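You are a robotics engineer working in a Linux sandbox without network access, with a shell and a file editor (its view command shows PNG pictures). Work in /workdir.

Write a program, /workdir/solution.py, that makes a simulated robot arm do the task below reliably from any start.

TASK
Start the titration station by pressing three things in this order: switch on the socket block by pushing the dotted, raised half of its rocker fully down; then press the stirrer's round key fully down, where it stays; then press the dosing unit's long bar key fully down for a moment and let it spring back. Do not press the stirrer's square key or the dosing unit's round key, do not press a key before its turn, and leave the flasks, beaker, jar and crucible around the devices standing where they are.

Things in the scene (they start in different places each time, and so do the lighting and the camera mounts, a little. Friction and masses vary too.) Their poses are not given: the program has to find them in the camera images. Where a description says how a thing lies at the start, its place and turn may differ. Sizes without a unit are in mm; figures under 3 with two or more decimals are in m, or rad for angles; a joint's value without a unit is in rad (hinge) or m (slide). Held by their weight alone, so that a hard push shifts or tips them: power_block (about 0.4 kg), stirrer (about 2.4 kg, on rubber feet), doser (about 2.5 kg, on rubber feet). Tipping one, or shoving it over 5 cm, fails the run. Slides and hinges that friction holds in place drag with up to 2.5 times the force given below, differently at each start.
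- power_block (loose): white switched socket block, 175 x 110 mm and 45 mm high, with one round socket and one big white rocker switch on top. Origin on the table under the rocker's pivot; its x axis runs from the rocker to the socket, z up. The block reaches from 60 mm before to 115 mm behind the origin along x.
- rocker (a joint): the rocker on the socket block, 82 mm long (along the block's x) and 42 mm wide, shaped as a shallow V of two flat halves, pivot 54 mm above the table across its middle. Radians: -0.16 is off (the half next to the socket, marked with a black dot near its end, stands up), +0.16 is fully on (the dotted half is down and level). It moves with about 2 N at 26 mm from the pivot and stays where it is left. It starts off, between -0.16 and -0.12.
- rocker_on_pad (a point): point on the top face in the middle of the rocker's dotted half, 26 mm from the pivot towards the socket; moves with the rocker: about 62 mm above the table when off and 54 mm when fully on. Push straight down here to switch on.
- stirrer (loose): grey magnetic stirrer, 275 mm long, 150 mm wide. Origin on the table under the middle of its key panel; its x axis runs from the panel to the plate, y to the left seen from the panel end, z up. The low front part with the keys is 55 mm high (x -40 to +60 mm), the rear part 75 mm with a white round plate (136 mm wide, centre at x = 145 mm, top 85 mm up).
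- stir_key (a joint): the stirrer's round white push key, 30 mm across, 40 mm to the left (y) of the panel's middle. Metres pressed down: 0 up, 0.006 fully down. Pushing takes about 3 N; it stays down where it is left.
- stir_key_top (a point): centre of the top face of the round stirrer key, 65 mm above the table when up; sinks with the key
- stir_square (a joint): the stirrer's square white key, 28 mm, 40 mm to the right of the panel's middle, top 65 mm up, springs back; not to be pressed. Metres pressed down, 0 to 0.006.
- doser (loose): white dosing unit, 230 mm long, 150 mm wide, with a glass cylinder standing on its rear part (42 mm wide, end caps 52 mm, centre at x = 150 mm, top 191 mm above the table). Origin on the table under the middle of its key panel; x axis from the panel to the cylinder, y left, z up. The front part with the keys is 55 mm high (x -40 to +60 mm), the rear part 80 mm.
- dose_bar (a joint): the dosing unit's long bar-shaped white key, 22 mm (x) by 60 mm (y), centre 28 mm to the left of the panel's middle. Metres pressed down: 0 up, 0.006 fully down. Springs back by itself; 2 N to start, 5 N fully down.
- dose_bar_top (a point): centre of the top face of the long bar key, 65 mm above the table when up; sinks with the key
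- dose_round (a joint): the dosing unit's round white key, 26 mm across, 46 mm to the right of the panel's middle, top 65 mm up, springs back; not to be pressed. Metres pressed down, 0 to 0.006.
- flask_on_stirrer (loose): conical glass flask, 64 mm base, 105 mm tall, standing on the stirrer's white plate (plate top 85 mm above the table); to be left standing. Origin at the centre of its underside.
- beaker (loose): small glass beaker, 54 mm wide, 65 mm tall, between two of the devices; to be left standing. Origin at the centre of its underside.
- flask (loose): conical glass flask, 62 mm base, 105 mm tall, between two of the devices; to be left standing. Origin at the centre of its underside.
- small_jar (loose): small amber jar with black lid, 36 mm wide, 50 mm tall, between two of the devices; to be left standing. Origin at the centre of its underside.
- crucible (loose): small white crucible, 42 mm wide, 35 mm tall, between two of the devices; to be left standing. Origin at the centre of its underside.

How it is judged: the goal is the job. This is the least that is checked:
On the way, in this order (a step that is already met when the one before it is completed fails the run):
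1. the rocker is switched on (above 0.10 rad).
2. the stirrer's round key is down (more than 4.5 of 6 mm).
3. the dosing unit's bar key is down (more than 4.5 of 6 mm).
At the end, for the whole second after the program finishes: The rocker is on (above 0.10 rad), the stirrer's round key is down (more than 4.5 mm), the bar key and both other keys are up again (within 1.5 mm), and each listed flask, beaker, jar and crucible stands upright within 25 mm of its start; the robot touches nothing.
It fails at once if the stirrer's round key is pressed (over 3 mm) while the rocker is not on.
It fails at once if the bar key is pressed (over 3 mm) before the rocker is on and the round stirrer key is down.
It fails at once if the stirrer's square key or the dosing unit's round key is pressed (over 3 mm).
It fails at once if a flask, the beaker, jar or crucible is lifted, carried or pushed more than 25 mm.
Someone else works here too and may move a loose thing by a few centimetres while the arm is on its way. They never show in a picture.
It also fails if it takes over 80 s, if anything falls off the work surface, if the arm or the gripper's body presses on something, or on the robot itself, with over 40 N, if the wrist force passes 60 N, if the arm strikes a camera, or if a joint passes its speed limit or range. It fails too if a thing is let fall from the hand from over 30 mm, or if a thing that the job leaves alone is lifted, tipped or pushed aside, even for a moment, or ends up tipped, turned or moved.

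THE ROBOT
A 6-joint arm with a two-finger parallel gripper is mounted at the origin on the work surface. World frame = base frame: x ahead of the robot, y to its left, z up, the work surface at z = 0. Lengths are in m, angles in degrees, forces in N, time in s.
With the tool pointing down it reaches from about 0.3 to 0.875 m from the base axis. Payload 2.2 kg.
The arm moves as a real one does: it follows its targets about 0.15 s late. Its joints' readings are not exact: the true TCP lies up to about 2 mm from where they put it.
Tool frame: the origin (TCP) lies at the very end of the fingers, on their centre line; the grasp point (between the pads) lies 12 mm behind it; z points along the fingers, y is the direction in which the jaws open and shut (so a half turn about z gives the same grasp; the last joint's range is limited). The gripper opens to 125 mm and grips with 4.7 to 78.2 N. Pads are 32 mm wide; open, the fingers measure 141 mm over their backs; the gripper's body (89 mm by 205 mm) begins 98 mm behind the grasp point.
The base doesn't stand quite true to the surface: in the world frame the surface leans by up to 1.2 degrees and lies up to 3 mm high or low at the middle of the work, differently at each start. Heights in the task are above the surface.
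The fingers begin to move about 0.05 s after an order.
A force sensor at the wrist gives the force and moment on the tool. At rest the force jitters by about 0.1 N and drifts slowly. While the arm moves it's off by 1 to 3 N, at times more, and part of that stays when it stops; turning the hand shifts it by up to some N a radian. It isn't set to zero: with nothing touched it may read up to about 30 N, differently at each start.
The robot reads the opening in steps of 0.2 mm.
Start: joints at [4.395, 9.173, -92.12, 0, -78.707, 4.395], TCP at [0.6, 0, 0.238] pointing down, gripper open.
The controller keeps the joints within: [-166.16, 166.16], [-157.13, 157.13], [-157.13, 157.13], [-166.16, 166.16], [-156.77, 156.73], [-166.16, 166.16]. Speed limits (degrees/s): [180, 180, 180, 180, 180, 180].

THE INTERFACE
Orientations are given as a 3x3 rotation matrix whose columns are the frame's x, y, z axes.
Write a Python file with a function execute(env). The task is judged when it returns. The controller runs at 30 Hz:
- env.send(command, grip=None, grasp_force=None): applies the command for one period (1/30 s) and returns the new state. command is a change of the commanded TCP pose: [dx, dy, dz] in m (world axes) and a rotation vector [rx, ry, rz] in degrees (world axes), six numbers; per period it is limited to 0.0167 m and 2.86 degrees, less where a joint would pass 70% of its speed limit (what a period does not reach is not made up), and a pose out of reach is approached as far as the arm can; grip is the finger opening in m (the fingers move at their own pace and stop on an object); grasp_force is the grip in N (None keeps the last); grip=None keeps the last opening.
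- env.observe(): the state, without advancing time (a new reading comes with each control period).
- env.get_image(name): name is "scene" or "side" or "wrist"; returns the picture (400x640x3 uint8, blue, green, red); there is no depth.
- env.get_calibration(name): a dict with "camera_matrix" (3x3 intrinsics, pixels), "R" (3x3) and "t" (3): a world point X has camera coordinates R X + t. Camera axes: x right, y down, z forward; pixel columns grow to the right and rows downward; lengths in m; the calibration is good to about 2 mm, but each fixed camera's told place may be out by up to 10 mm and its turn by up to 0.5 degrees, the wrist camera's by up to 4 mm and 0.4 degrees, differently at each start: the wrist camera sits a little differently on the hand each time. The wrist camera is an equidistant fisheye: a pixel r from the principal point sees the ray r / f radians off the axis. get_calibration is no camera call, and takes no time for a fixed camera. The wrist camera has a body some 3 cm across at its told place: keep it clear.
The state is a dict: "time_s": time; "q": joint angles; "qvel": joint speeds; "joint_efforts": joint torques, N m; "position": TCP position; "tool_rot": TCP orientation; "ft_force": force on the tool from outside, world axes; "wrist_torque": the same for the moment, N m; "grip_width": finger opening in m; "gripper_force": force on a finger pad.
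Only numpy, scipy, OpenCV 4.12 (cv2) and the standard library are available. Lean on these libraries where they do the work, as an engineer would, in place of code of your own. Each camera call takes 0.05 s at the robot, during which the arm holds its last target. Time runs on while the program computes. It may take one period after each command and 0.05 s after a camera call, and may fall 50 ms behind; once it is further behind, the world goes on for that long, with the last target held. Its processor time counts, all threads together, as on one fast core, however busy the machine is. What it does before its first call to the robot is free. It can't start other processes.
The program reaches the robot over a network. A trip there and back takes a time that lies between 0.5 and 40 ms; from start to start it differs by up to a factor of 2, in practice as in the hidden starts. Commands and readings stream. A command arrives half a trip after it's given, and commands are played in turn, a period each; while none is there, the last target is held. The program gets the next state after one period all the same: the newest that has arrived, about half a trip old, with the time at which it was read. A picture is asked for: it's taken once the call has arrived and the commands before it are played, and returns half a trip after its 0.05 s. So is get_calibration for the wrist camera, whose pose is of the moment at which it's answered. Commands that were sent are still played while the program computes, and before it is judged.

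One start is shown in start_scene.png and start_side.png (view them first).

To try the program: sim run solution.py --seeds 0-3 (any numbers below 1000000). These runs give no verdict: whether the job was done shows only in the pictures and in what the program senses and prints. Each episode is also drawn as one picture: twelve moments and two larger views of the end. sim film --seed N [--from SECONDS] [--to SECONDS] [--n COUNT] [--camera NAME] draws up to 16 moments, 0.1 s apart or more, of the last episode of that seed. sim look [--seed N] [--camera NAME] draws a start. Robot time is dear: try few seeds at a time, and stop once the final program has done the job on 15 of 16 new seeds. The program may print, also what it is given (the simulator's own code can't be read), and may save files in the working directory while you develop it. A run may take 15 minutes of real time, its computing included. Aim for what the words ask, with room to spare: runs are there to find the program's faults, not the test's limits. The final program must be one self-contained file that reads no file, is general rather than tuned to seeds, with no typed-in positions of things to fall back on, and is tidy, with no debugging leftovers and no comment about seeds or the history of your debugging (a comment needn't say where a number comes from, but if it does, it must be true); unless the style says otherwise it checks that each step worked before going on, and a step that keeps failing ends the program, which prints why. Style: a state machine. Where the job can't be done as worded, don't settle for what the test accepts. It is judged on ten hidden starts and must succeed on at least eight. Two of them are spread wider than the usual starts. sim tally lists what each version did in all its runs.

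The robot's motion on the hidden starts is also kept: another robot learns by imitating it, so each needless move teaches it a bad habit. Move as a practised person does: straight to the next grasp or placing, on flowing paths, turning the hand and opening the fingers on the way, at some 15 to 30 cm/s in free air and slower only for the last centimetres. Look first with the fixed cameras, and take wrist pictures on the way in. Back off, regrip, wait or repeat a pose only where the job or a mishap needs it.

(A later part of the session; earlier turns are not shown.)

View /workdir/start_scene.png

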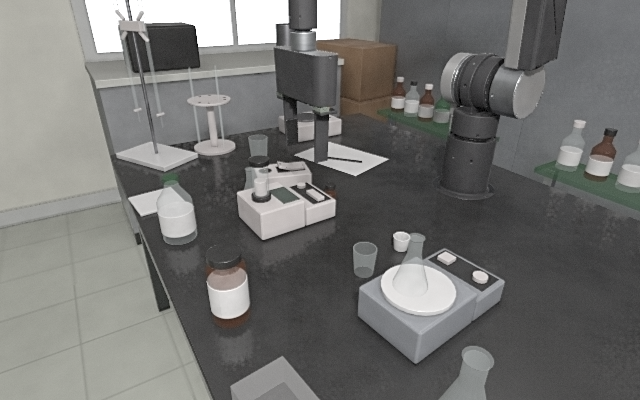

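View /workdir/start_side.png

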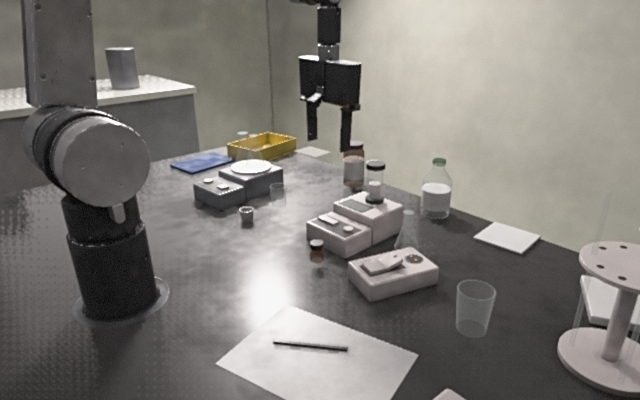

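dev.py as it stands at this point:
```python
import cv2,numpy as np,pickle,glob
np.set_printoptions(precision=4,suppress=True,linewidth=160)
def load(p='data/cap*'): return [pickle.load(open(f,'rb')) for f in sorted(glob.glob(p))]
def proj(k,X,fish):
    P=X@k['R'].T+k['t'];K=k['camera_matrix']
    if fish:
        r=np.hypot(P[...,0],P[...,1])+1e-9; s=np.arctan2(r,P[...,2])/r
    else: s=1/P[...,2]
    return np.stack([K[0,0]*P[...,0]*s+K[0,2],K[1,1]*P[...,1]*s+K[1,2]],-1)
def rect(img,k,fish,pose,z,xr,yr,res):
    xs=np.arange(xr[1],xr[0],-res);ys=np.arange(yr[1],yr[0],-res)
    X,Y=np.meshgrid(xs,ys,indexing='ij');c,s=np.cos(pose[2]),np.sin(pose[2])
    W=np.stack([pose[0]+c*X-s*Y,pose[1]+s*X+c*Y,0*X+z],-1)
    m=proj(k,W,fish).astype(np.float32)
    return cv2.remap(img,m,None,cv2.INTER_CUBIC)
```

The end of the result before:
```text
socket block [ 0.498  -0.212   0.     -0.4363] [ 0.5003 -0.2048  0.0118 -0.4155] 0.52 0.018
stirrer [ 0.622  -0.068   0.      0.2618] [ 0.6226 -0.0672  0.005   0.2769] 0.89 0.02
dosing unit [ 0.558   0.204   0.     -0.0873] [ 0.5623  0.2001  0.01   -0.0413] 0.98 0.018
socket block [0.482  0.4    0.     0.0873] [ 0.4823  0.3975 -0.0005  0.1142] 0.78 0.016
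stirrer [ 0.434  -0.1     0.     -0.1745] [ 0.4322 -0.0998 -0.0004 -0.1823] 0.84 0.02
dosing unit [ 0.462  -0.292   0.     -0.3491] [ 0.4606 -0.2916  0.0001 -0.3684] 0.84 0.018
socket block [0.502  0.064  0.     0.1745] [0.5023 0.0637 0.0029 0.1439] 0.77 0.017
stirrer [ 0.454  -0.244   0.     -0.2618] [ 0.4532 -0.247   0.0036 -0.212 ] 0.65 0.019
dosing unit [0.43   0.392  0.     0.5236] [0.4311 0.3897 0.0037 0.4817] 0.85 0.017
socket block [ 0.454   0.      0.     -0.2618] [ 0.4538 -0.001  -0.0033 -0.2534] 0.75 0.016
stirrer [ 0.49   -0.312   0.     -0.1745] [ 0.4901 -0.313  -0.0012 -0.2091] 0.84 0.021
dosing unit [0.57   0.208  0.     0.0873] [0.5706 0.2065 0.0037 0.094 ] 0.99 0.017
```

```bash
cd /workdir; sim run run_exp.py --seeds 0-1
```

```text
seed 0: ran (28.46 s, 0.74 s of it while the program computed)
  peaks (forces smoothed over 0.04 s; joint_speed as a share of its limit): {'wrist_N': 23.3, 'joint_speed': 0.16}
  printed:
    socket block [ 0.498      -0.212       0.         -0.43633231] [ 0.49851922 -0.20852342  0.00645754 -0.43076012] 0.6333333333333333 bias [ 0.00523468 -0.00065099  0.00574434]
    stirrer [ 0.622      -0.068       0.          0.26179939] [ 0.62288159 -0.06767868  0.00437168  0.27755617] 0.8356164383561644 bias [ 0.00537438 -0.00063368  0.00597721]
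    dosing unit [ 0.558       0.204       0.         -0.08726646] [ 0.56214102  0.20102943  0.01023133 -0.03728998] 0.65 bias [ 0.00536741 -0.0005933   0.00597286]
    /workdir/data/log_1799216846403212375.pkl
seed 1: ran (27.77 s, 0.75 s of it while the program computed)
  peaks (forces smoothed over 0.04 s; joint_speed as a share of its limit): {'wrist_N': 23.27, 'joint_speed': 0.32}
  printed:
    socket block [0.502      0.064      0.         0.17453293] [0.50256736 0.06366697 0.00226962 0.13624352] 0.6333333333333333 bias [ 0.00605007 -0.00052185  0.00937869]
    stirrer [ 0.454      -0.244       0.         -0.26179939] [ 0.45366154 -0.24647165  0.00207342 -0.22500199] 0.5205479452054794 bias [ 0.00617731 -0.00047825  0.00955667]
    dosing unit [0.43       0.392      0.         0.52359878] [0.42979918 0.39042012 0.00369297 0.47617674] 0.6125 bias [ 0.00619687 -0.00039935  0.00964487]
    /workdir/data/log_1799216846116503660.pkl
seed 0 drawn, picture: /workdir/pics/film_6_0.png
seed 1 drawn, picture: /workdir/pics/film_6_1.png
2 run
```

```bash
cd /workdir; cat > a1.py <<'E'
from dev import *
import sys
L=pickle.load(open(sorted(glob.glob('data/log*'))[int(sys.argv[1])],'rb'))
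cmd=np.array([0.6,0,0.238]);
for i,(k,a,s) in enumerate(L):
    if k=='send':
        cmd=cmd+a[:3]
        if int(sys.argv[2])<=i<int(sys.argv[3]): print(i,'%.3f'%s['time_s'],np.round(cmd*1e3,1),np.round((s['position']-cmd)*1e3,2),'z %.2f'%(s['position'][2]*1e3),np.round(s['ft_force'],1),np.round(s['tool_rot'][:2,2]*57.3,2))
    elif int(sys.argv[2])<=i<int(sys.argv[3]): print(i,k,a,s['time_s'] if k=='obs' else '')
E
python3 a1.py 1 0 290
```

View /workdir/pics/film_6_0.png

```text
0 obs None 0.0
1 cal scene 
2 cal side 
3 cal wrist 
4 img scene 
5 img side 
6 img wrist 
7 obs None 0.9917
8 1.025 [600.  -0. 238.] [-5.16  0.64 -5.2 ] z 232.85 [  4.    7.2 -12.4] [-0.59  0.09]
9 1.058 [600.   -0.  238.2] [-5.15  0.65 -5.34] z 232.83 [  3.6   7.1 -12.3] [-0.59  0.09]
10 1.092 [600.   -0.  238.4] [-5.16  0.65 -5.55] z 232.84 [  3.8   7.3 -12.2] [-0.59  0.09]
11 1.125 [600.   -0.  238.7] [-5.15  0.67 -5.83] z 232.85 [  3.7   7.1 -12.2] [-0.59  0.09]
12 1.158 [600.   -0.1 239. ] [-5.14  0.72 -6.2 ] z 232.83 [  3.8   7.  -12.3] [-0.59  0.09]
13 1.192 [600.   -0.1 239.5] [-5.13  0.76 -6.58] z 232.87 [  3.6   7.  -12.5] [-0.59  0.09]
14 1.225 [599.9  -0.2 239.9] [-4.96  0.87 -6.83] z 233.10 [  3.4   7.3 -12.7] [-0.57  0.1 ]
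15 1.258 [599.9  -0.3 240.4] [-4.35  0.96 -6.69] z 233.76 [  3.6   7.2 -12.9] [-0.51  0.09]
16 1.292 [599.8  -0.5 241. ] [-3.63  1.02 -6.23] z 234.77 [  3.2   6.9 -12.5] [-0.43  0.07]
17 1.325 [599.7  -0.8 241.6] [-2.86  1.16 -5.55] z 236.02 [  3.2   7.3 -12.5] [-0.35  0.05]
18 1.358 [599.6  -1.1 242.2] [-2.08  1.43 -4.9 ] z 237.26 [  3.8   8.  -12.6] [-0.26  0.04]
19 1.392 [599.5  -1.5 242.7] [-1.42  1.85 -4.37] z 238.38 [  3.8   7.7 -12.4] [-0.19  0.04]
20 1.425 [599.3  -2.1 243.3] [-0.92  2.36 -3.96] z 239.37 [  4.    7.4 -12.9] [-0.15  0.03]
21 1.458 [599.1  -2.7 243.9] [-0.48  2.97 -3.59] z 240.29 [  3.9   7.4 -12.7] [-0.12  0.04]
22 1.492 [598.9  -3.5 244.4] [-0.11  3.47 -3.32] z 241.08 [  4.1   7.8 -12.2] [-0.09  0.04]
23 1.525 [598.5  -4.4 244.9] [ 0.24  3.98 -3.03] z 241.85 [  3.6   7.8 -12. ] [-0.08  0.03]
24 1.558 [598.2  -5.5 245.3] [ 0.58  4.45 -2.72] z 242.57 [  3.5   7.6 -12.2] [-0.06  0.03]
25 1.592 [597.8  -6.8 245.7] [ 0.9   5.02 -2.4 ] z 243.25 [  3.8   7.8 -12. ] [-0.05  0.02]
26 1.625 [597.3  -8.2 245.9] [ 1.26  5.69 -2.05] z 243.88 [  4.1   7.9 -11.6] [-0.04  0.02]
27 1.658 [596.8  -9.8 246.1] [ 1.61  6.43 -1.64] z 244.48 [  4.5   7.5 -11.9] [-0.03  0.02]
28 1.692 [596.2 -11.6 246.2] [ 1.97  7.15 -1.19] z 245.02 [  4.    7.3 -12.7] [-0.02  0.02]
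29 1.725 [595.5 -13.6 246.2] [ 2.4   7.98 -0.64] z 245.56 [  4.2   8.  -12.7] [-0.01  0.02]
30 1.758 [594.8 -15.8 246.1] [2.99 8.85 0.1 ] z 246.18 [  3.9   7.8 -13. ] [0.02 0.02]
31 1.792 [594.  -18.2 245.8] [3.79 9.77 1.08] z 246.91 [  3.5   7.9 -12.6] [0.08 0.02]
32 1.825 [593.2 -20.9 245.5] [ 4.64 10.67  2.18] z 247.64 [  4.6   7.7 -11.7] [0.15 0.02]
33 1.858 [592.2 -23.7 245. ] [ 5.19 11.58  3.11] z 248.07 [  5.2   6.7 -11.9] [0.19 0.01]
34 1.892 [591.2 -26.8 244.3] [ 5.4  12.56  3.74] z 248.06 [  5.4   7.6 -11.6] [0.17 0.01]
35 1.925 [590.1 -30.1 243.5] [ 5.4  13.54  4.16] z 247.70 [  5.5   7.9 -11.9] [0.13 0.01]
36 1.958 [589.  -33.6 242.6] [ 5.23 14.55  4.5 ] z 247.12 [  5.2   6.8 -12.2] [0.05 0.01]
37 1.992 [587.8 -37.3 241.6] [ 4.95 15.5   4.84] z 246.40 [  4.4   8.  -12. ] [-0.03  0.  ]
38 2.025 [586.5 -41.2 240.3] [ 5.05 16.49  5.3 ] z 245.65 [  4.7   7.7 -12.5] [-0.06  0.  ]
39 2.058 [585.1 -45.3 239. ] [ 5.43 17.48  5.85] z 244.84 [  4.7   7.6 -12. ] [-0.05  0.  ]
40 2.092 [583.7 -49.7 237.5] [ 5.87 18.43  6.45] z 243.94 [  4.7   7.6 -12.2] [-0.04  0.  ]
41 2.125 [582.3 -54.1 235.8] [ 6.23 19.39  7.11] z 242.94 [  3.9   7.7 -11.8] [-0.03  0.  ]
42 2.158 [580.7 -58.8 234. ] [ 6.58 20.29  7.77] z 241.82 [  3.9   7.6 -12.5] [-0.02  0.  ]
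43 2.192 [579.1 -63.6 232.1] [ 6.89 21.15  8.4 ] z 240.53 [  4.    7.6 -12.2] [-0.02  0.  ]
44 2.225 [577.5 -68.6 230.1] [ 7.2  21.97  9.07] z 239.14 [  4.    7.1 -11.6] [-0.01  0.  ]
45 2.258 [575.8 -73.7 227.9] [ 7.5  22.75  9.71] z 237.60 [  5.4   7.9 -11.2] [-0.01  0.  ]
46 2.292 [574.1 -78.9 225.6] [ 7.75 23.48 10.33] z 235.91 [  5.5   8.  -11.6] [-0.  0.]
47 2.325 [572.4 -84.2 223.2] [ 7.99 24.1  10.9 ] z 234.06 [  5.    8.4 -11.5] [-0.  0.]
48 2.358 [570.6 -89.7 220.6] [ 8.16 24.7  11.45] z 232.08 [  4.4   7.6 -12.4] [-0.01  0.  ]
49 2.392 [568.8 -95.1 218. ] [ 8.37 25.19 12.02] z 230.01 [  4.5   6.5 -12.7] [-0.  0.]
50 2.425 [ 567.  -100.7  215.3] [ 8.52 25.64 12.55] z 227.82 [  5.    7.4 -12.9] [-0. -0.]
51 2.458 [ 565.2 -106.2  212.5] [ 8.66 25.97 13.04] z 225.49 [  4.7   7.3 -12.7] [ 0. -0.]
52 2.492 [ 563.4 -111.8  209.6] [ 8.77 26.27 13.47] z 223.04 [  3.9   7.2 -12.7] [-0. -0.]
53 img wrist 
54 obs None 2.575
55 2.608 [ 561.5 -117.4  206.6] [ 4.11 13.2   7.43] z 214.04 [  4.4   4.6 -13.4] [-0.09 -0.04]
56 2.642 [ 559.7 -123.   203.6] [ 4.24 15.11  8.37] z 211.98 [  4.2   4.4 -13.5] [-0.17 -0.06]
57 2.675 [ 557.9 -128.5  200.5] [ 5.27 18.52 10.04] z 210.59 [  4.8   7.  -13.3] [-0.16 -0.02]
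58 2.708 [ 556.1 -134.   197.5] [ 6.91 21.85 12.14] z 209.59 [  5.2   9.4 -12.7] [-0.05 -0.  ]
59 2.742 [ 554.3 -139.4  194.3] [ 8.47 23.79 14.13] z 208.46 [  6.4   9.8 -12.5] [ 0.08 -0.03]
60 2.775 [ 552.6 -144.7  191.2] [ 9.37 24.51 15.44] z 206.63 [  7.1   7.9 -12.6] [ 0.16 -0.06]
61 2.808 [ 550.9 -150.   188. ] [ 9.5  24.87 16.08] z 204.12 [  6.3   6.8 -12.1] [ 0.17 -0.07]
62 2.842 [ 549.2 -155.1  184.9] [ 9.14 25.12 16.37] z 201.26 [  5.2   6.9 -11.8] [ 0.13 -0.06]
63 2.875 [ 547.6 -160.   181.8] [ 8.85 25.01 16.56] z 198.32 [  5.6   6.5 -12.1] [ 0.1  -0.05]
64 img wrist 
65 obs None 2.9583
66 2.992 [ 546.  -164.8  178.6] [ 3.82 11.95  8.71] z 187.35 [  4.9   3.2 -12.8] [-0.03 -0.07]
67 3.025 [ 544.5 -169.5  175.6] [ 3.59 13.39  9.33] z 184.88 [  4.4   3.6 -12.1] [-0.13 -0.05]
68 3.058 [ 543.  -174.   172.5] [ 4.18 15.96 10.68] z 183.19 [  5.    6.7 -12.4] [-0.15 -0.01]
69 3.092 [ 541.6 -178.3  169.5] [ 5.66 18.31 12.56] z 182.06 [  5.9   9.4 -11.7] [-0.04  0.01]
70 3.125 [ 540.2 -182.4  166.6] [ 7.02 19.41 14.19] z 180.75 [  6.5   8.4 -11.5] [ 0.1 -0. ]
71 3.158 [ 538.9 -186.3  163.7] [ 7.72 19.41 15.17] z 178.84 [  5.9   6.7 -11.8] [ 0.17 -0.04]
72 3.192 [ 537.7 -190.1  160.9] [ 7.68 19.14 15.38] z 176.24 [  6.    5.8 -11. ] [ 0.17 -0.05]
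73 3.225 [ 536.6 -193.6  158.1] [ 7.16 18.79 15.02] z 173.15 [  5.8   5.4 -11.7] [ 0.12 -0.03]
74 img wrist 
75 obs None 3.3083
76 3.342 [ 535.5 -196.9  155.5] [2.47 8.91 7.02] z 162.48 [  5.8   4.  -13.6] [-0.09 -0.  ]
77 3.375 [ 534.5 -199.9  152.9] [2.11 9.68 7.45] z 160.34 [  4.6   4.3 -13.9] [-0.17  0.02]
78 3.408 [ 533.5 -202.8  150.4] [ 2.46 11.13  8.59] z 159.00 [  4.5   6.2 -12.7] [-0.17  0.04]
79 3.442 [ 532.7 -205.4  148. ] [ 3.51 12.26 10.07] z 158.10 [  5.8   7.6 -11.6] [-0.07  0.04]
80 3.475 [ 531.9 -207.8  145.7] [ 4.51 12.38 11.35] z 157.08 [  6.6   7.5 -11.8] [ 0.04 -0.01]
81 3.508 [ 531.2 -210.1  143.5] [ 5.   11.91 12.06] z 155.60 [  7.1   6.7 -12. ] [ 0.12 -0.04]
82 3.542 [ 530.5 -212.1  141.5] [ 4.88 11.32 12.05] z 153.52 [  6.8   5.9 -12.9] [ 0.12 -0.05]
83 3.575 [ 529.9 -213.9  139.5] [ 4.37 10.78 11.59] z 151.08 [  6.4   5.9 -12.2] [ 0.08 -0.03]
84 3.608 [ 529.4 -215.5  137.6] [ 3.74 10.12 10.91] z 148.53 [  5.9   6.9 -13.8] [ 0.04 -0.01]
85 3.642 [ 528.9 -216.9  135.8] [ 3.12  9.24 10.2 ] z 146.05 [  5.2   6.  -13.7] [-0. -0.]
86 img wrist 
87 obs None 3.7167
88 3.750 [ 528.5 -218.1  134.2] [1.03 4.27 5.08] z 139.27 [  6.2   5.7 -13. ] [-0.06  0.01]
89 3.783 [ 528.2 -219.2  132.6] [0.71 4.2  5.18] z 137.82 [  6.    5.2 -12.4] [-0.1   0.02]
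90 3.817 [ 527.9 -220.1  131.2] [0.7  4.39 5.65] z 136.85 [  6.4   6.2 -12.7] [-0.1   0.03]
91 3.850 [ 527.6 -220.9  129.9] [1.1  4.47 6.33] z 136.19 [  6.5   6.5 -12.1] [-0.05  0.02]
92 3.883 [ 527.4 -221.6  128.6] [1.62 4.15 6.91] z 135.53 [  7.    6.4 -12. ] [ 0.02 -0.01]
93 3.917 [ 527.2 -222.1  127.5] [1.88 3.64 7.13] z 134.62 [  6.9   6.2 -12.4] [ 0.07 -0.03]
94 3.950 [ 527.1 -222.5  126.5] [1.75 3.21 6.92] z 133.37 [  6.5   6.4 -12.3] [ 0.07 -0.03]
95 3.983 [ 527.  -222.9  125.5] [1.42 2.82 6.46] z 131.97 [  5.9   6.2 -11.7] [ 0.05 -0.03]
96 4.017 [ 526.9 -223.1  124.7] [1.06 2.47 5.88] z 130.55 [  6.    6.9 -12. ] [ 0.02 -0.01]
97 4.050 [ 526.8 -223.3  123.9] [0.74 2.08 5.28] z 129.21 [  6.4   6.1 -12.3] [-0. -0.]
98 4.083 [ 526.8 -223.5  123.3] [0.51 1.69 4.74] z 128.01 [  6.5   5.5 -12.3] [-0.01 -0.  ]
99 4.117 [ 526.7 -223.5  122.7] [0.35 1.33 4.26] z 126.96 [  6.7   5.5 -12.3] [-0.02 -0.  ]
100 4.150 [ 526.7 -223.6  122.2] [0.24 1.04 3.79] z 126.02 [  6.5   5.7 -12.5] [-0.02  0.  ]
101 4.183 [ 526.7 -223.6  121.8] [0.18 0.78 3.38] z 125.22 [  6.6   5.5 -12.4] [-0.02 -0.  ]
102 4.217 [ 526.7 -223.6  121.5] [0.15 0.61 2.97] z 124.50 [  6.7   5.7 -12. ] [-0.02  0.  ]
103 4.250 [ 526.7 -223.6  121.3] [0.11 0.44 2.6 ] z 123.91 [  6.6   5.7 -12. ] [-0.01 -0.  ]
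104 4.283 [ 526.7 -223.6  121.2] [0.09 0.33 2.18] z 123.36 [  6.6   6.  -12.4] [-0.01 -0.  ]
105 4.317 [ 526.7 -223.6  121.1] [0.09 0.26 1.78] z 122.91 [  6.6   6.2 -12.4] [-0.01 -0.  ]
106 4.350 [ 526.7 -223.6  121.1] [0.11 0.22 1.43] z 122.57 [  6.5   5.8 -12.6] [-0. -0.]
107 4.383 [ 526.7 -223.6  121.1] [0.08 0.17 1.14] z 122.28 [  6.2   6.2 -12.5] [-0. -0.]
108 4.417 [ 526.7 -223.6  121.1] [0.06 0.13 0.93] z 122.07 [  6.3   6.3 -12.5] [-0.   -0.01]
109 4.450 [ 526.7 -223.6  121.1] [0.08 0.12 0.81] z 121.95 [  6.6   6.3 -12.6] [-0. -0.]
110 4.483 [ 526.7 -223.6  121.1] [0.09 0.11 0.75] z 121.89 [  6.5   6.2 -12.5] [ 0.   -0.01]
111 4.517 [ 526.7 -223.6  121.1] [0.12 0.08 0.73] z 121.86 [  6.5   6.1 -12.5] [ 0.01 -0.01]
112 4.550 [ 526.7 -223.6  121.1] [0.14 0.06 0.69] z 121.83 [  6.7   6.3 -12.2] [ 0.01 -0.01]
113 4.583 [ 526.7 -223.6  121.1] [0.15 0.05 0.7 ] z 121.84 [  6.7   6.1 -12.3] [ 0.01 -0.01]
114 4.617 [ 526.7 -223.6  121.1] [0.17 0.04 0.7 ] z 121.83 [  6.5   5.9 -12.3] [ 0.02 -0.01]
115 4.650 [ 526.7 -223.6  121.1] [0.17 0.01 0.69] z 121.83 [  6.7   6.2 -12.3] [ 0.02 -0.01]
116 4.683 [ 526.7 -223.6  121.1] [0.13 0.   0.65] z 121.79 [  6.3   5.9 -12.1] [ 0.01 -0.01]
117 4.717 [ 526.7 -223.6  121.1] [0.11 0.   0.63] z 121.77 [  6.5   6.1 -12.3] [ 0.01 -0.01]
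118 img wrist 
119 obs None 4.7917
120 cal wrist 
121 4.850 [ 526.7 -223.6  120.9] [ 0.09 -0.02  0.75] z 121.70 [  6.6   5.9 -12.4] [ 0.01 -0.01]
122 4.883 [ 526.6 -223.6  120.4] [ 0.15 -0.08  1.28] z 121.69 [  6.4   6.1 -12.3] [ 0.   -0.01]
123 4.917 [ 526.5 -223.5  119.5] [ 0.24 -0.2   2.12] z 121.66 [  6.6   6.2 -12.1] [ 0.   -0.01]
124 4.950 [ 526.4 -223.3  118.4] [ 0.42 -0.35  3.24] z 121.62 [  6.6   6.2 -12.2] [ 0.01 -0.01]
125 4.983 [ 526.2 -223.2  117. ] [ 0.7  -0.54  4.52] z 121.47 [  6.8   6.1 -12. ] [ 0.03 -0.02]
126 5.017 [ 526.  -223.   115.3] [ 0.97 -0.73  5.81] z 121.13 [  6.7   5.8 -11.9] [ 0.04 -0.02]
127 5.050 [ 525.8 -222.8  113.5] [ 1.2  -0.96  7.03] z 120.50 [  6.5   5.9 -11.8] [ 0.06 -0.03]
128 5.083 [ 525.5 -222.5  111.5] [ 1.33 -1.14  8.1 ] z 119.57 [  6.7   5.9 -12.2] [ 0.06 -0.03]
129 5.117 [ 525.2 -222.3  109.3] [ 1.38 -1.31  9.  ] z 118.34 [  6.   6. -12.] [ 0.06 -0.03]
130 5.150 [ 525.  -222.   107.1] [ 1.41 -1.38  9.73] z 116.85 [  5.5   5.7 -12.7] [ 0.05 -0.01]
131 5.183 [ 524.7 -221.8  104.8] [ 1.31 -1.51 10.29] z 115.11 [  6.5   5.1 -12.4] [ 0.04 -0.  ]
132 5.217 [ 524.4 -221.5  102.5] [ 1.27 -1.65 10.74] z 113.24 [  7.2   5.4 -11.8] [ 0.03 -0.  ]
133 5.250 [ 524.1 -221.3  100.2] [ 1.12 -1.8  10.99] z 111.16 [  6.6   4.9 -11.7] [0.01 0.  ]
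134 5.283 [ 523.8 -221.    97.9] [ 1.02 -1.95 11.14] z 109.02 [  7.    5.6 -12.4] [-0.    0.01]
135 5.317 [ 523.5 -220.7   95.6] [ 0.91 -2.05 11.14] z 106.79 [  6.9   5.9 -13. ] [-0.01  0.01]
136 5.350 [ 523.3 -220.5   93.5] [ 0.8  -2.12 11.01] z 104.53 [  6.6   6.  -11.5] [-0.02  0.01]
137 5.383 [ 523.  -220.3   91.5] [ 0.75 -2.02 10.74] z 102.25 [  6.4   6.3 -12.3] [-0.03  0.02]
138 5.417 [ 522.8 -220.1   89.7] [ 0.69 -1.86 10.29] z 99.97 [  6.3   6.6 -13.1] [-0.03  0.02]
139 5.450 [ 522.6 -219.9   88. ] [ 0.65 -1.7   9.75] z 97.78 [  6.2   6.  -12. ] [-0.03  0.02]
140 5.483 [ 522.4 -219.7   86.6] [ 0.58 -1.54  9.02] z 95.63 [  6.2   5.6 -12.2] [-0.04  0.02]
141 5.517 [ 522.3 -219.6   85.5] [ 0.48 -1.32  8.15] z 93.60 [  5.9   5.5 -11.6] [-0.04  0.02]
142 5.550 [ 522.1 -219.5   84.6] [ 0.36 -1.1   7.09] z 91.68 [  6.5   6.3 -11.5] [-0.05  0.02]
143 5.583 [ 522.1 -219.4   84. ] [ 0.23 -0.85  5.92] z 89.96 [  6.2   6.2 -12.1] [-0.05  0.03]
144 5.617 [ 522.1 -219.4   83.9] [ 0.07 -0.64  4.6 ] z 88.46 [  6.2   6.5 -12.2] [-0.05  0.03]
145 5.650 [ 522.1 -219.4   83.9] [-0.06 -0.42  3.31] z 87.17 [  6.1   6.2 -12.2] [-0.05  0.03]
146 5.683 [ 522.1 -219.4   83.9] [-0.19 -0.21  2.27] z 86.12 [  6.9   6.4 -12.1] [-0.06  0.03]
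147 5.717 [ 522.1 -219.4   83.9] [-0.28 -0.08  1.53] z 85.38 [  6.6   5.7 -12.6] [-0.06  0.03]
148 5.750 [ 522.1 -219.4   83.9] [-0.25 -0.01  1.13] z 84.98 [  6.6   5.9 -12.5] [-0.05  0.02]
149 5.783 [ 522.1 -219.4   83.9] [-0.15  0.04  0.89] z 84.75 [  6.6   5.8 -12.3] [-0.03  0.02]
150 5.817 [ 522.1 -219.4   83.9] [ 0.04 -0.03  0.86] z 84.72 [  6.7   6.1 -12.3] [-0.01  0.01]
151 5.850 [ 522.1 -219.4   83.9] [ 0.18 -0.04  0.88] z 84.73 [  6.7   6.  -12.3] [0.01 0.  ]
152 5.883 [ 522.1 -219.4   83.9] [ 0.31 -0.04  0.91] z 84.76 [  6.7   6.  -11.9] [ 0.03 -0.  ]
153 5.917 [ 522.1 -219.4   83.5] [ 0.39 -0.07  1.32] z 84.77 [  6.8   6.1 -12.1] [ 0.04 -0.01]
154 5.950 [ 522.1 -219.4   83.1] [ 0.36 -0.06  1.68] z 84.73 [  6.8   6.1 -12.1] [ 0.04 -0.01]
155 5.983 [ 522.1 -219.4   82.7] [ 0.33 -0.08  2.01] z 84.67 [  6.5   6.2 -12.1] [ 0.04 -0.01]
156 6.017 [ 522.1 -219.4   82.3] [ 0.36 -0.04  2.33] z 84.59 [  6.4   6.3 -12. ] [ 0.04 -0.01]
157 6.050 [ 522.1 -219.4   81.9] [ 0.4  -0.07  2.52] z 84.37 [  6.6   6.1 -11.9] [ 0.05 -0.01]
158 6.083 [ 522.1 -219.4   81.5] [ 0.44 -0.04  2.64] z 84.09 [  6.7   6.4 -12.2] [ 0.05 -0.01]
159 6.117 [ 522.1 -219.4   81.1] [ 0.34 -0.05  2.63] z 83.68 [  6.5   6.3 -12.2] [ 0.04 -0.01]
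160 6.150 [ 522.1 -219.4   80.7] [ 0.24 -0.01  2.58] z 83.23 [  6.5   6.2 -12.1] [ 0.03 -0.  ]
161 6.183 [ 522.1 -219.4   80.3] [0.15 0.03 2.52] z 82.77 [  6.4   6.1 -11.9] [ 0.02 -0.  ]
162 6.217 [ 522.1 -219.4   79.9] [0.08 0.03 2.48] z 82.33 [  6.4   5.6 -12.1] [0.01 0.  ]
163 6.250 [ 522.1 -219.4   79.5] [0.05 0.06 2.43] z 81.89 [  6.3   6.  -12.2] [0.01 0.  ]
164 6.283 [ 522.1 -219.4   79.1] [0.04 0.06 2.42] z 81.47 [  6.    6.1 -12.3] [0.   0.01]
165 6.317 [ 522.1 -219.4   78.7] [0.03 0.07 2.4 ] z 81.05 [  6.3   5.9 -12.1] [0.   0.01]
166 6.350 [ 522.1 -219.4   78.3] [0.02 0.07 2.4 ] z 80.65 [  6.5   6.1 -11.9] [-0.    0.01]
167 6.383 [ 522.1 -219.4   77.9] [0.01 0.06 2.4 ] z 80.25 [  6.6   6.1 -12.2] [-0.  0.]
168 6.417 [ 522.1 -219.4   77.5] [0.03 0.05 2.4 ] z 79.85 [  6.2   6.3 -12.5] [-0.    0.01]
169 6.450 [ 522.1 -219.4   77.1] [0.03 0.07 2.4 ] z 79.45 [  6.5   6.3 -12.3] [-0.    0.01]
170 6.483 [ 522.1 -219.4   76.7] [0.05 0.05 2.42] z 79.08 [  6.2   6.  -12.2] [0. 0.]
171 6.517 [ 522.1 -219.4   76.3] [0.05 0.08 2.41] z 78.66 [  6.1   5.8 -12.3] [0.   0.01]
172 6.550 [ 522.1 -219.4   75.9] [0.05 0.06 2.43] z 78.28 [  6.2   5.8 -12.2] [0.   0.01]
173 6.583 [ 522.1 -219.4   75.5] [0.05 0.05 2.42] z 77.87 [  6.3   6.  -12.1] [0.   0.01]
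174 6.617 [ 522.1 -219.4   75.1] [0.01 0.08 2.4 ] z 77.45 [  6.4   6.3 -12.2] [-0.    0.01]
175 6.650 [ 522.1 -219.4   74.7] [0.05 0.07 2.44] z 77.09 [  6.7   6.  -12.3] [0. 0.]
176 6.683 [ 522.1 -219.4   74.3] [0.03 0.08 2.4 ] z 76.65 [  7.    6.1 -12. ] [-0.    0.01]
177 6.717 [ 522.1 -219.4   73.9] [0.05 0.06 2.43] z 76.28 [  6.6   5.9 -11.9] [0. 0.]
178 6.750 [ 522.1 -219.4   73.5] [0.02 0.05 2.42] z 75.87 [  6.6   6.2 -12. ] [-0.  0.]
179 6.783 [ 522.1 -219.4   73.1] [0.03 0.06 2.42] z 75.47 [  6.3   6.1 -12.2] [0. 0.]
180 6.817 [ 522.1 -219.4   72.7] [0.03 0.07 2.42] z 75.08 [  6.6   6.1 -12.4] [0. 0.]
181 6.850 [ 522.1 -219.4   72.3] [0.02 0.07 2.42] z 74.67 [  6.9   6.1 -11.9] [-0.    0.01]
182 6.883 [ 522.1 -219.4   71.9] [0.06 0.04 2.43] z 74.28 [  6.6   6.2 -11.8] [0. 0.]
183 6.917 [ 522.1 -219.4   71.5] [0.05 0.05 2.44] z 73.89 [  6.1   6.2 -11.9] [0. 0.]
184 6.950 [ 522.1 -219.4   71.1] [0.04 0.08 2.42] z 73.47 [  6.3   6.2 -11.9] [0.   0.01]
185 6.983 [ 522.1 -219.4   70.7] [0.02 0.09 2.41] z 73.06 [  6.5   6.2 -12. ] [-0.    0.01]
186 7.017 [ 522.1 -219.4   70.3] [0.03 0.06 2.42] z 72.67 [  6.3   6.1 -12.1] [0. 0.]
187 7.050 [ 522.1 -219.4   69.9] [0.01 0.06 2.41] z 72.26 [  6.5   5.8 -12. ] [-0.    0.01]
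188 7.083 [ 522.1 -219.4   69.5] [0.05 0.07 2.42] z 71.87 [  6.6   6.2 -12.2] [0. 0.]
189 7.117 [ 522.1 -219.4   69.1] [0.   0.09 2.4 ] z 71.46 [  6.3   6.3 -12. ] [-0.    0.01]
190 7.150 [ 522.1 -219.4   68.7] [0.04 0.08 2.42] z 71.08 [  6.5   6.4 -11.9] [0.   0.01]
191 7.183 [ 522.1 -219.4   68.3] [0.05 0.05 2.42] z 70.67 [  6.2   6.4 -11.9] [0. 0.]
192 7.217 [ 522.1 -219.4   67.9] [0.04 0.07 2.43] z 70.28 [  6.4   6.4 -12.3] [0. 0.]
193 7.250 [ 522.1 -219.4   67.5] [0.05 0.06 2.43] z 69.88 [  6.4   6.3 -12.5] [0. 0.]
194 7.283 [ 522.1 -219.4   67.1] [0.03 0.07 2.42] z 69.47 [  6.7   6.2 -12.3] [-0.    0.01]
195 7.317 [ 522.1 -219.4   66.7] [0.04 0.05 2.43] z 69.08 [  6.7   6.2 -12.2] [0. 0.]
196 7.350 [ 522.1 -219.4   66.3] [0.03 0.07 2.41] z 68.66 [  6.9   6.2 -11.9] [-0.    0.01]
197 7.383 [ 522.1 -219.4   65.9] [0.04 0.05 2.44] z 68.29 [  6.6   6.  -12.1] [0. 0.]
198 7.417 [ 522.1 -219.4   65.5] [0.05 0.06 2.43] z 67.88 [  6.2   6.2 -12.2] [0. 0.]
199 7.450 [ 522.1 -219.4   65.1] [0.04 0.05 2.44] z 67.49 [  6.5   6.4 -11.2] [-0.  0.]
200 7.483 [ 522.1 -219.4   64.7] [0.09 0.01 2.64] z 67.29 [  6.3   6.5 -10.2] [0. 0.]
201 7.517 [ 522.1 -219.4   64.3] [ 0.17 -0.02  2.88] z 67.13 [ 6.1  6.4 -9.8] [ 0.01 -0.  ]
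202 7.550 [ 522.1 -219.4   63.9] [ 0.23 -0.04  2.93] z 66.78 [ 6.3  6.5 -9.7] [ 0.01 -0.01]
203 7.583 [ 522.1 -219.4   63.5] [ 0.33 -0.06  2.88] z 66.33 [  6.7   6.4 -10. ] [ 0.03 -0.01]
204 7.617 [ 522.1 -219.4   63.1] [ 0.45 -0.12  2.88] z 65.93 [  6.4   6.3 -10. ] [ 0.05 -0.02]
205 7.650 [ 522.1 -219.4   62.7] [ 0.54 -0.14  2.88] z 65.53 [ 6.3  6.  -9.9] [ 0.06 -0.02]
206 7.683 [ 522.1 -219.4   62.3] [ 0.62 -0.18  2.89] z 65.14 [ 6.3  6.1 -9.6] [ 0.07 -0.03]
207 7.717 [ 522.1 -219.4   61.9] [ 0.67 -0.24  2.87] z 64.73 [ 6.9  6.3 -9.8] [ 0.08 -0.03]
208 7.750 [ 522.1 -219.4   61.5] [ 0.76 -0.24  2.86] z 64.31 [ 6.7  6.2 -9.7] [ 0.09 -0.03]
209 7.783 [ 522.1 -219.4   61.1] [ 0.82 -0.28  2.87] z 63.93 [ 7.4  6.3 -9.9] [ 0.1  -0.04]
210 7.817 [ 522.1 -219.4   60.7] [ 0.9  -0.27  2.88] z 63.53 [ 7.4  6.3 -9.7] [ 0.1  -0.04]
211 7.850 [ 522.1 -219.4   60.3] [ 0.96 -0.32  2.88] z 63.13 [ 7.6  5.8 -9.6] [ 0.11 -0.04]
212 7.883 [ 522.1 -219.4   59.9] [ 1.02 -0.34  2.89] z 62.74 [ 7.7  5.8 -9.2] [ 0.12 -0.05]
213 7.917 [ 522.1 -219.4   59.5] [ 1.06 -0.36  2.89] z 62.34 [ 7.8  6.3 -9.2] [ 0.13 -0.05]
214 7.950 [ 522.1 -219.4   59.1] [ 1.13 -0.39  2.9 ] z 61.95 [ 8.   5.7 -9.4] [ 0.13 -0.05]
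215 7.983 [ 522.1 -219.4   58.7] [ 1.11 -0.38  2.9 ] z 61.55 [ 7.8  5.4 -9.6] [ 0.13 -0.05]
216 8.017 [ 522.1 -219.4   58.3] [ 0.96 -0.34  2.86] z 61.12 [ 7.8  5.3 -9.5] [ 0.11 -0.05]
217 8.050 [ 522.1 -219.4   57.9] [ 0.76 -0.25  2.77] z 60.62 [ 7.8  6.  -9.9] [ 0.09 -0.04]
218 8.083 [ 522.1 -219.4   57.5] [ 0.56 -0.21  2.68] z 60.14 [ 8.   5.9 -9.5] [ 0.06 -0.03]
219 8.117 [ 522.1 -219.4   57.1] [ 0.4  -0.13  2.59] z 59.65 [ 7.6  5.9 -9.5] [ 0.05 -0.02]
220 8.150 [ 522.1 -219.4   56.7] [ 0.31 -0.12  2.54] z 59.19 [ 7.5  5.6 -9.7] [ 0.03 -0.02]
221 8.183 [ 522.1 -219.4   56.3] [ 0.25 -0.1   2.51] z 58.76 [ 7.8  5.8 -9.6] [ 0.03 -0.02]
222 8.217 [ 522.1 -219.4   55.9] [ 0.22 -0.1   2.5 ] z 58.35 [ 7.6  5.7 -9.5] [ 0.02 -0.02]
223 8.250 [ 522.1 -219.4   55.5] [ 0.21 -0.09  2.48] z 57.93 [ 7.9  5.3 -9.5] [ 0.02 -0.01]
224 8.283 [ 522.1 -219.4   55.1] [ 0.18 -0.07  2.48] z 57.53 [ 7.9  5.6 -9.8] [ 0.02 -0.01]
225 8.317 [ 522.1 -219.4   54.7] [ 0.18 -0.07  2.49] z 57.14 [ 7.7  5.6 -9.5] [ 0.02 -0.01]
226 8.350 [ 522.1 -219.4   54.3] [ 0.1  -0.03  2.44] z 56.69 [ 7.5  5.2 -9.2] [ 0.01 -0.01]
227 8.383 [ 522.1 -219.4   53.9] [ 0.13 -0.04  2.47] z 56.32 [ 7.6  5.6 -9.4] [ 0.01 -0.01]
228 8.417 [ 522.1 -219.4   53.5] [ 0.1  -0.03  2.46] z 55.91 [ 7.7  5.7 -9.4] [ 0.01 -0.01]
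229 8.450 [ 522.1 -219.4   53.1] [ 0.09 -0.04  2.52] z 55.57 [ 7.6  6.1 -5.3] [ 0.   -0.01]
230 8.483 [ 522.1 -219.4   52.7] [ 0.15 -0.06  2.95] z 55.60 [ 6.9  6.2 -6.7] [-0.   -0.01]
231 8.517 [ 522.1 -219.4   52.3] [ 0.15 -0.05  3.3 ] z 55.55 [ 6.3  6.7 -3.3] [-0.02 -0.01]
232 8.550 [ 522.1 -219.4   51.9] [ 0.12 -0.05  3.63] z 55.49 [ 6.   7.  -0.8] [-0.03 -0.01]
233 8.583 [ 522.1 -219.4   51.5] [ 0.14 -0.05  4.01] z 55.46 [5.5 7.6 0.5] [-0.04 -0.  ]
234 8.617 [ 522.1 -219.4   51.1] [ 0.13 -0.04  4.35] z 55.40 [5.  7.4 2.9] [-0.05 -0.  ]
235 8.650 [ 522.1 -219.4   51.1] [ 0.13 -0.05  4.31] z 55.36 [4.6 7.7 4.4] [-0.06 -0.  ]
236 8.683 [ 522.1 -219.4   51.1] [ 0.16 -0.06  4.3 ] z 55.35 [4.1 8.3 6.5] [-0.07  0.  ]
237 8.717 [ 522.1 -219.4   51.1] [ 0.17 -0.07  4.25] z 55.31 [3.8 8.5 8.4] [-0.07  0.  ]
238 8.750 [ 522.1 -219.4   51.1] [ 0.17 -0.06  4.26] z 55.31 [3.5 8.7 9.2] [-0.08  0.  ]
239 8.783 [ 522.1 -219.4   51.1] [ 0.16 -0.06  4.24] z 55.29 [3.5 9.  9.9] [-0.09  0.  ]
240 8.817 [ 522.1 -219.4   51.1] [ 0.16 -0.08  4.22] z 55.28 [ 3.1  9.  10.2] [-0.09  0.  ]
241 8.850 [ 522.1 -219.4   51.1] [ 0.15 -0.07  4.21] z 55.26 [ 3.2  9.  10.5] [-0.09  0.  ]
242 8.883 [ 522.1 -219.4   51.1] [ 0.18 -0.07  4.23] z 55.28 [ 3.1  9.  10.5] [-0.09  0.  ]
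243 8.917 [ 522.1 -219.4   51.2] [ 0.15 -0.04  4.03] z 55.24 [ 3.   9.  10.7] [-0.09  0.  ]
244 8.950 [ 522.1 -219.4   51.7] [ 0.18 -0.08  3.58] z 55.27 [ 2.9  9.1 10.8] [-0.09  0.  ]
245 8.983 [ 522.1 -219.4   52.5] [ 0.19 -0.06  2.83] z 55.28 [ 2.9  9.  10.8] [-0.08  0.  ]
246 9.017 [ 522.1 -219.4   53.5] [ 0.12 -0.06  1.75] z 55.23 [ 3.1  9.1 10.8] [-0.09  0.  ]
247 9.050 [ 522.1 -219.4   54.8] [ 0.18 -0.09  0.52] z 55.28 [ 3.   8.9 10.6] [-0.09  0.  ]
248 9.083 [ 522.1 -219.4   56.3] [ 0.18 -0.08 -0.98] z 55.27 [ 2.9  9.  10.5] [-0.08  0.  ]
249 9.117 [ 522.1 -219.4   57.9] [ 0.16 -0.06 -2.67] z 55.28 [3.4 8.6 8.5] [-0.08  0.  ]
250 9.150 [ 522.1 -219.4   59.8] [ 0.15 -0.04 -4.48] z 55.35 [4.8 7.8 3.9] [-0.05 -0.  ]
251 9.183 [ 522.1 -219.4   61.9] [ 0.14 -0.05 -6.41] z 55.45 [ 6.1  6.9 -1.5] [-0.03 -0.01]
252 9.217 [ 522.1 -219.4   64. ] [ 0.12 -0.03 -8.43] z 55.59 [ 7.7  5.5 -8.5] [ 0.01 -0.01]
253 9.250 [ 522.1 -219.4   66.3] [ -0.68   0.25 -10.53] z 55.76 [  7.8   5.5 -12.1] [-0.07  0.02]
254 9.283 [ 522.1 -219.4   68.7] [ -2.46   0.87 -12.47] z 56.18 [  6.4   6.  -13.3] [-0.26  0.1 ]
255 9.317 [ 522.1 -219.4   71.1] [ -3.79   1.34 -13.87] z 57.21 [  5.4   6.5 -13.7] [-0.42  0.15]
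256 9.350 [ 522.1 -219.4   73.6] [ -3.99   1.39 -14.51] z 59.04 [  6.4   6.2 -13.4] [-0.44  0.15]
257 9.383 [ 522.1 -219.4   76.1] [ -3.6    1.26 -14.55] z 61.50 [  6.1   6.  -12.4] [-0.39  0.14]
258 9.417 [ 522.1 -219.4   78.5] [ -2.83   1.   -14.18] z 64.37 [  6.4   6.  -11.9] [-0.31  0.11]
259 9.450 [ 522.1 -219.4   81. ] [ -2.04   0.73 -13.64] z 67.38 [  6.8   6.2 -11.7] [-0.22  0.08]
260 9.483 [ 522.1 -219.4   83.5] [ -1.43   0.54 -13.07] z 70.38 [  6.3   5.9 -11.5] [-0.15  0.05]
261 9.517 [ 522.1 -219.4   85.8] [ -0.92   0.39 -12.48] z 73.33 [  6.2   6.3 -12.5] [-0.1   0.04]
262 9.550 [ 522.1 -219.4   88.1] [ -0.64   0.27 -11.95] z 76.14 [  7.    6.  -12.6] [-0.06  0.02]
263 9.583 [ 522.1 -219.4   90.3] [ -0.46   0.22 -11.44] z 78.81 [  7.    6.1 -12.1] [-0.04  0.02]
264 9.617 [ 522.1 -219.4   92.3] [ -0.33   0.17 -10.88] z 81.40 [  7.6   6.  -11.7] [-0.03  0.01]
265 9.650 [ 522.1 -219.4   94.2] [ -0.24   0.14 -10.28] z 83.88 [  7.2   5.4 -11.9] [-0.02  0.01]
266 9.683 [ 522.1 -219.4   95.9] [-0.15  0.14 -9.56] z 86.29 [  7.    5.8 -11.8] [-0.01  0.01]
267 9.717 [ 522.1 -219.4   97.3] [-0.07  0.11 -8.78] z 88.56 [  5.9   5.9 -12.6] [0. 0.]
268 9.750 [ 522.1 -219.4   98.6] [-0.03  0.07 -7.92] z 90.70 [  6.5   5.7 -12. ] [0.01 0.  ]
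269 9.783 [ 522.1 -219.4   99.7] [ 0.06  0.06 -6.94] z 92.71 [  6.5   6.2 -12.1] [ 0.02 -0.  ]
270 9.817 [ 522.1 -219.4  100.4] [ 0.09  0.05 -5.87] z 94.54 [  6.8   6.1 -12.4] [ 0.02 -0.  ]
271 9.850 [ 522.1 -219.4  100.9] [ 0.14  0.03 -4.72] z 96.17 [  6.5   6.1 -11.6] [ 0.03 -0.  ]
272 9.883 [ 522.1 -219.4  101.1] [ 0.17  0.04 -3.43] z 97.62 [  6.3   5.8 -12.1] [ 0.03 -0.  ]
273 9.917 [ 522.1 -219.4  101.1] [ 0.2   0.   -2.24] z 98.81 [  6.4   6.4 -12.3] [ 0.03 -0.01]
274 9.950 [ 522.1 -219.4  101.1] [ 0.24  0.03 -1.31] z 99.74 [  6.3   6.3 -12. ] [ 0.04 -0.01]
275 9.983 [ 522.1 -219.4  101.1] [ 0.23  0.01 -0.65] z 100.40 [  6.1   6.4 -12.1] [ 0.04 -0.01]
276 10.017 [ 522.1 -219.4  101.1] [ 0.22  0.03 -0.24] z 100.81 [  6.2   6.2 -12.2] [ 0.03 -0.  ]
277 10.050 [ 522.1 -219.4  101.1] [ 0.09  0.05 -0.05] z 101.01 [  6.4   6.2 -12.2] [0.02 0.  ]
278 10.083 [ 522.1 -219.4  101.1] [-0.04  0.1   0.  ] z 101.06 [  6.6   6.3 -12.3] [-0.    0.01]
279 10.117 [ 522.1 -219.4  101.1] [-0.16  0.14 -0.01] z 101.04 [  6.7   6.1 -12.4] [-0.02  0.01]
280 10.150 [ 522.1 -219.4  101.1] [-0.27  0.19 -0.04] z 101.02 [  6.5   6.3 -12.4] [-0.03  0.02]
281 img wrist 
282 obs None 10.2333
283 10.267 [ 522.1 -219.4  101.2] [-0.26  0.18 -0.09] z 101.11 [  6.4   6.2 -12.4] [-0.04  0.02]
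284 10.300 [ 522.1 -219.4  101.6] [-0.22  0.15 -0.48] z 101.15 [  6.6   6.  -12.1] [-0.03  0.02]
285 10.333 [ 522.1 -219.4  102.4] [-0.21  0.15 -1.19] z 101.16 [  6.7   6.1 -12.5] [-0.03  0.02]
286 10.367 [ 522.1 -219.4  103.3] [-0.22  0.14 -2.08] z 101.26 [  6.5   5.9 -12.5] [-0.03  0.02]
287 10.400 [ 522.1 -219.3  104.6] [-0.32  0.14 -3.13] z 101.46 [  6.3   6.3 -12.4] [-0.04  0.02]
288 10.433 [ 522.1 -219.3  106.1] [-0.4   0.12 -4.3 ] z 101.80 [  6.7   6.2 -12.5] [-0.05  0.03]
289 10.467 [ 522.1 -219.2  107.8] [-0.49  0.07 -5.5 ] z 102.33 [  6.9   6.5 -12.7] [-0.06  0.03]
```

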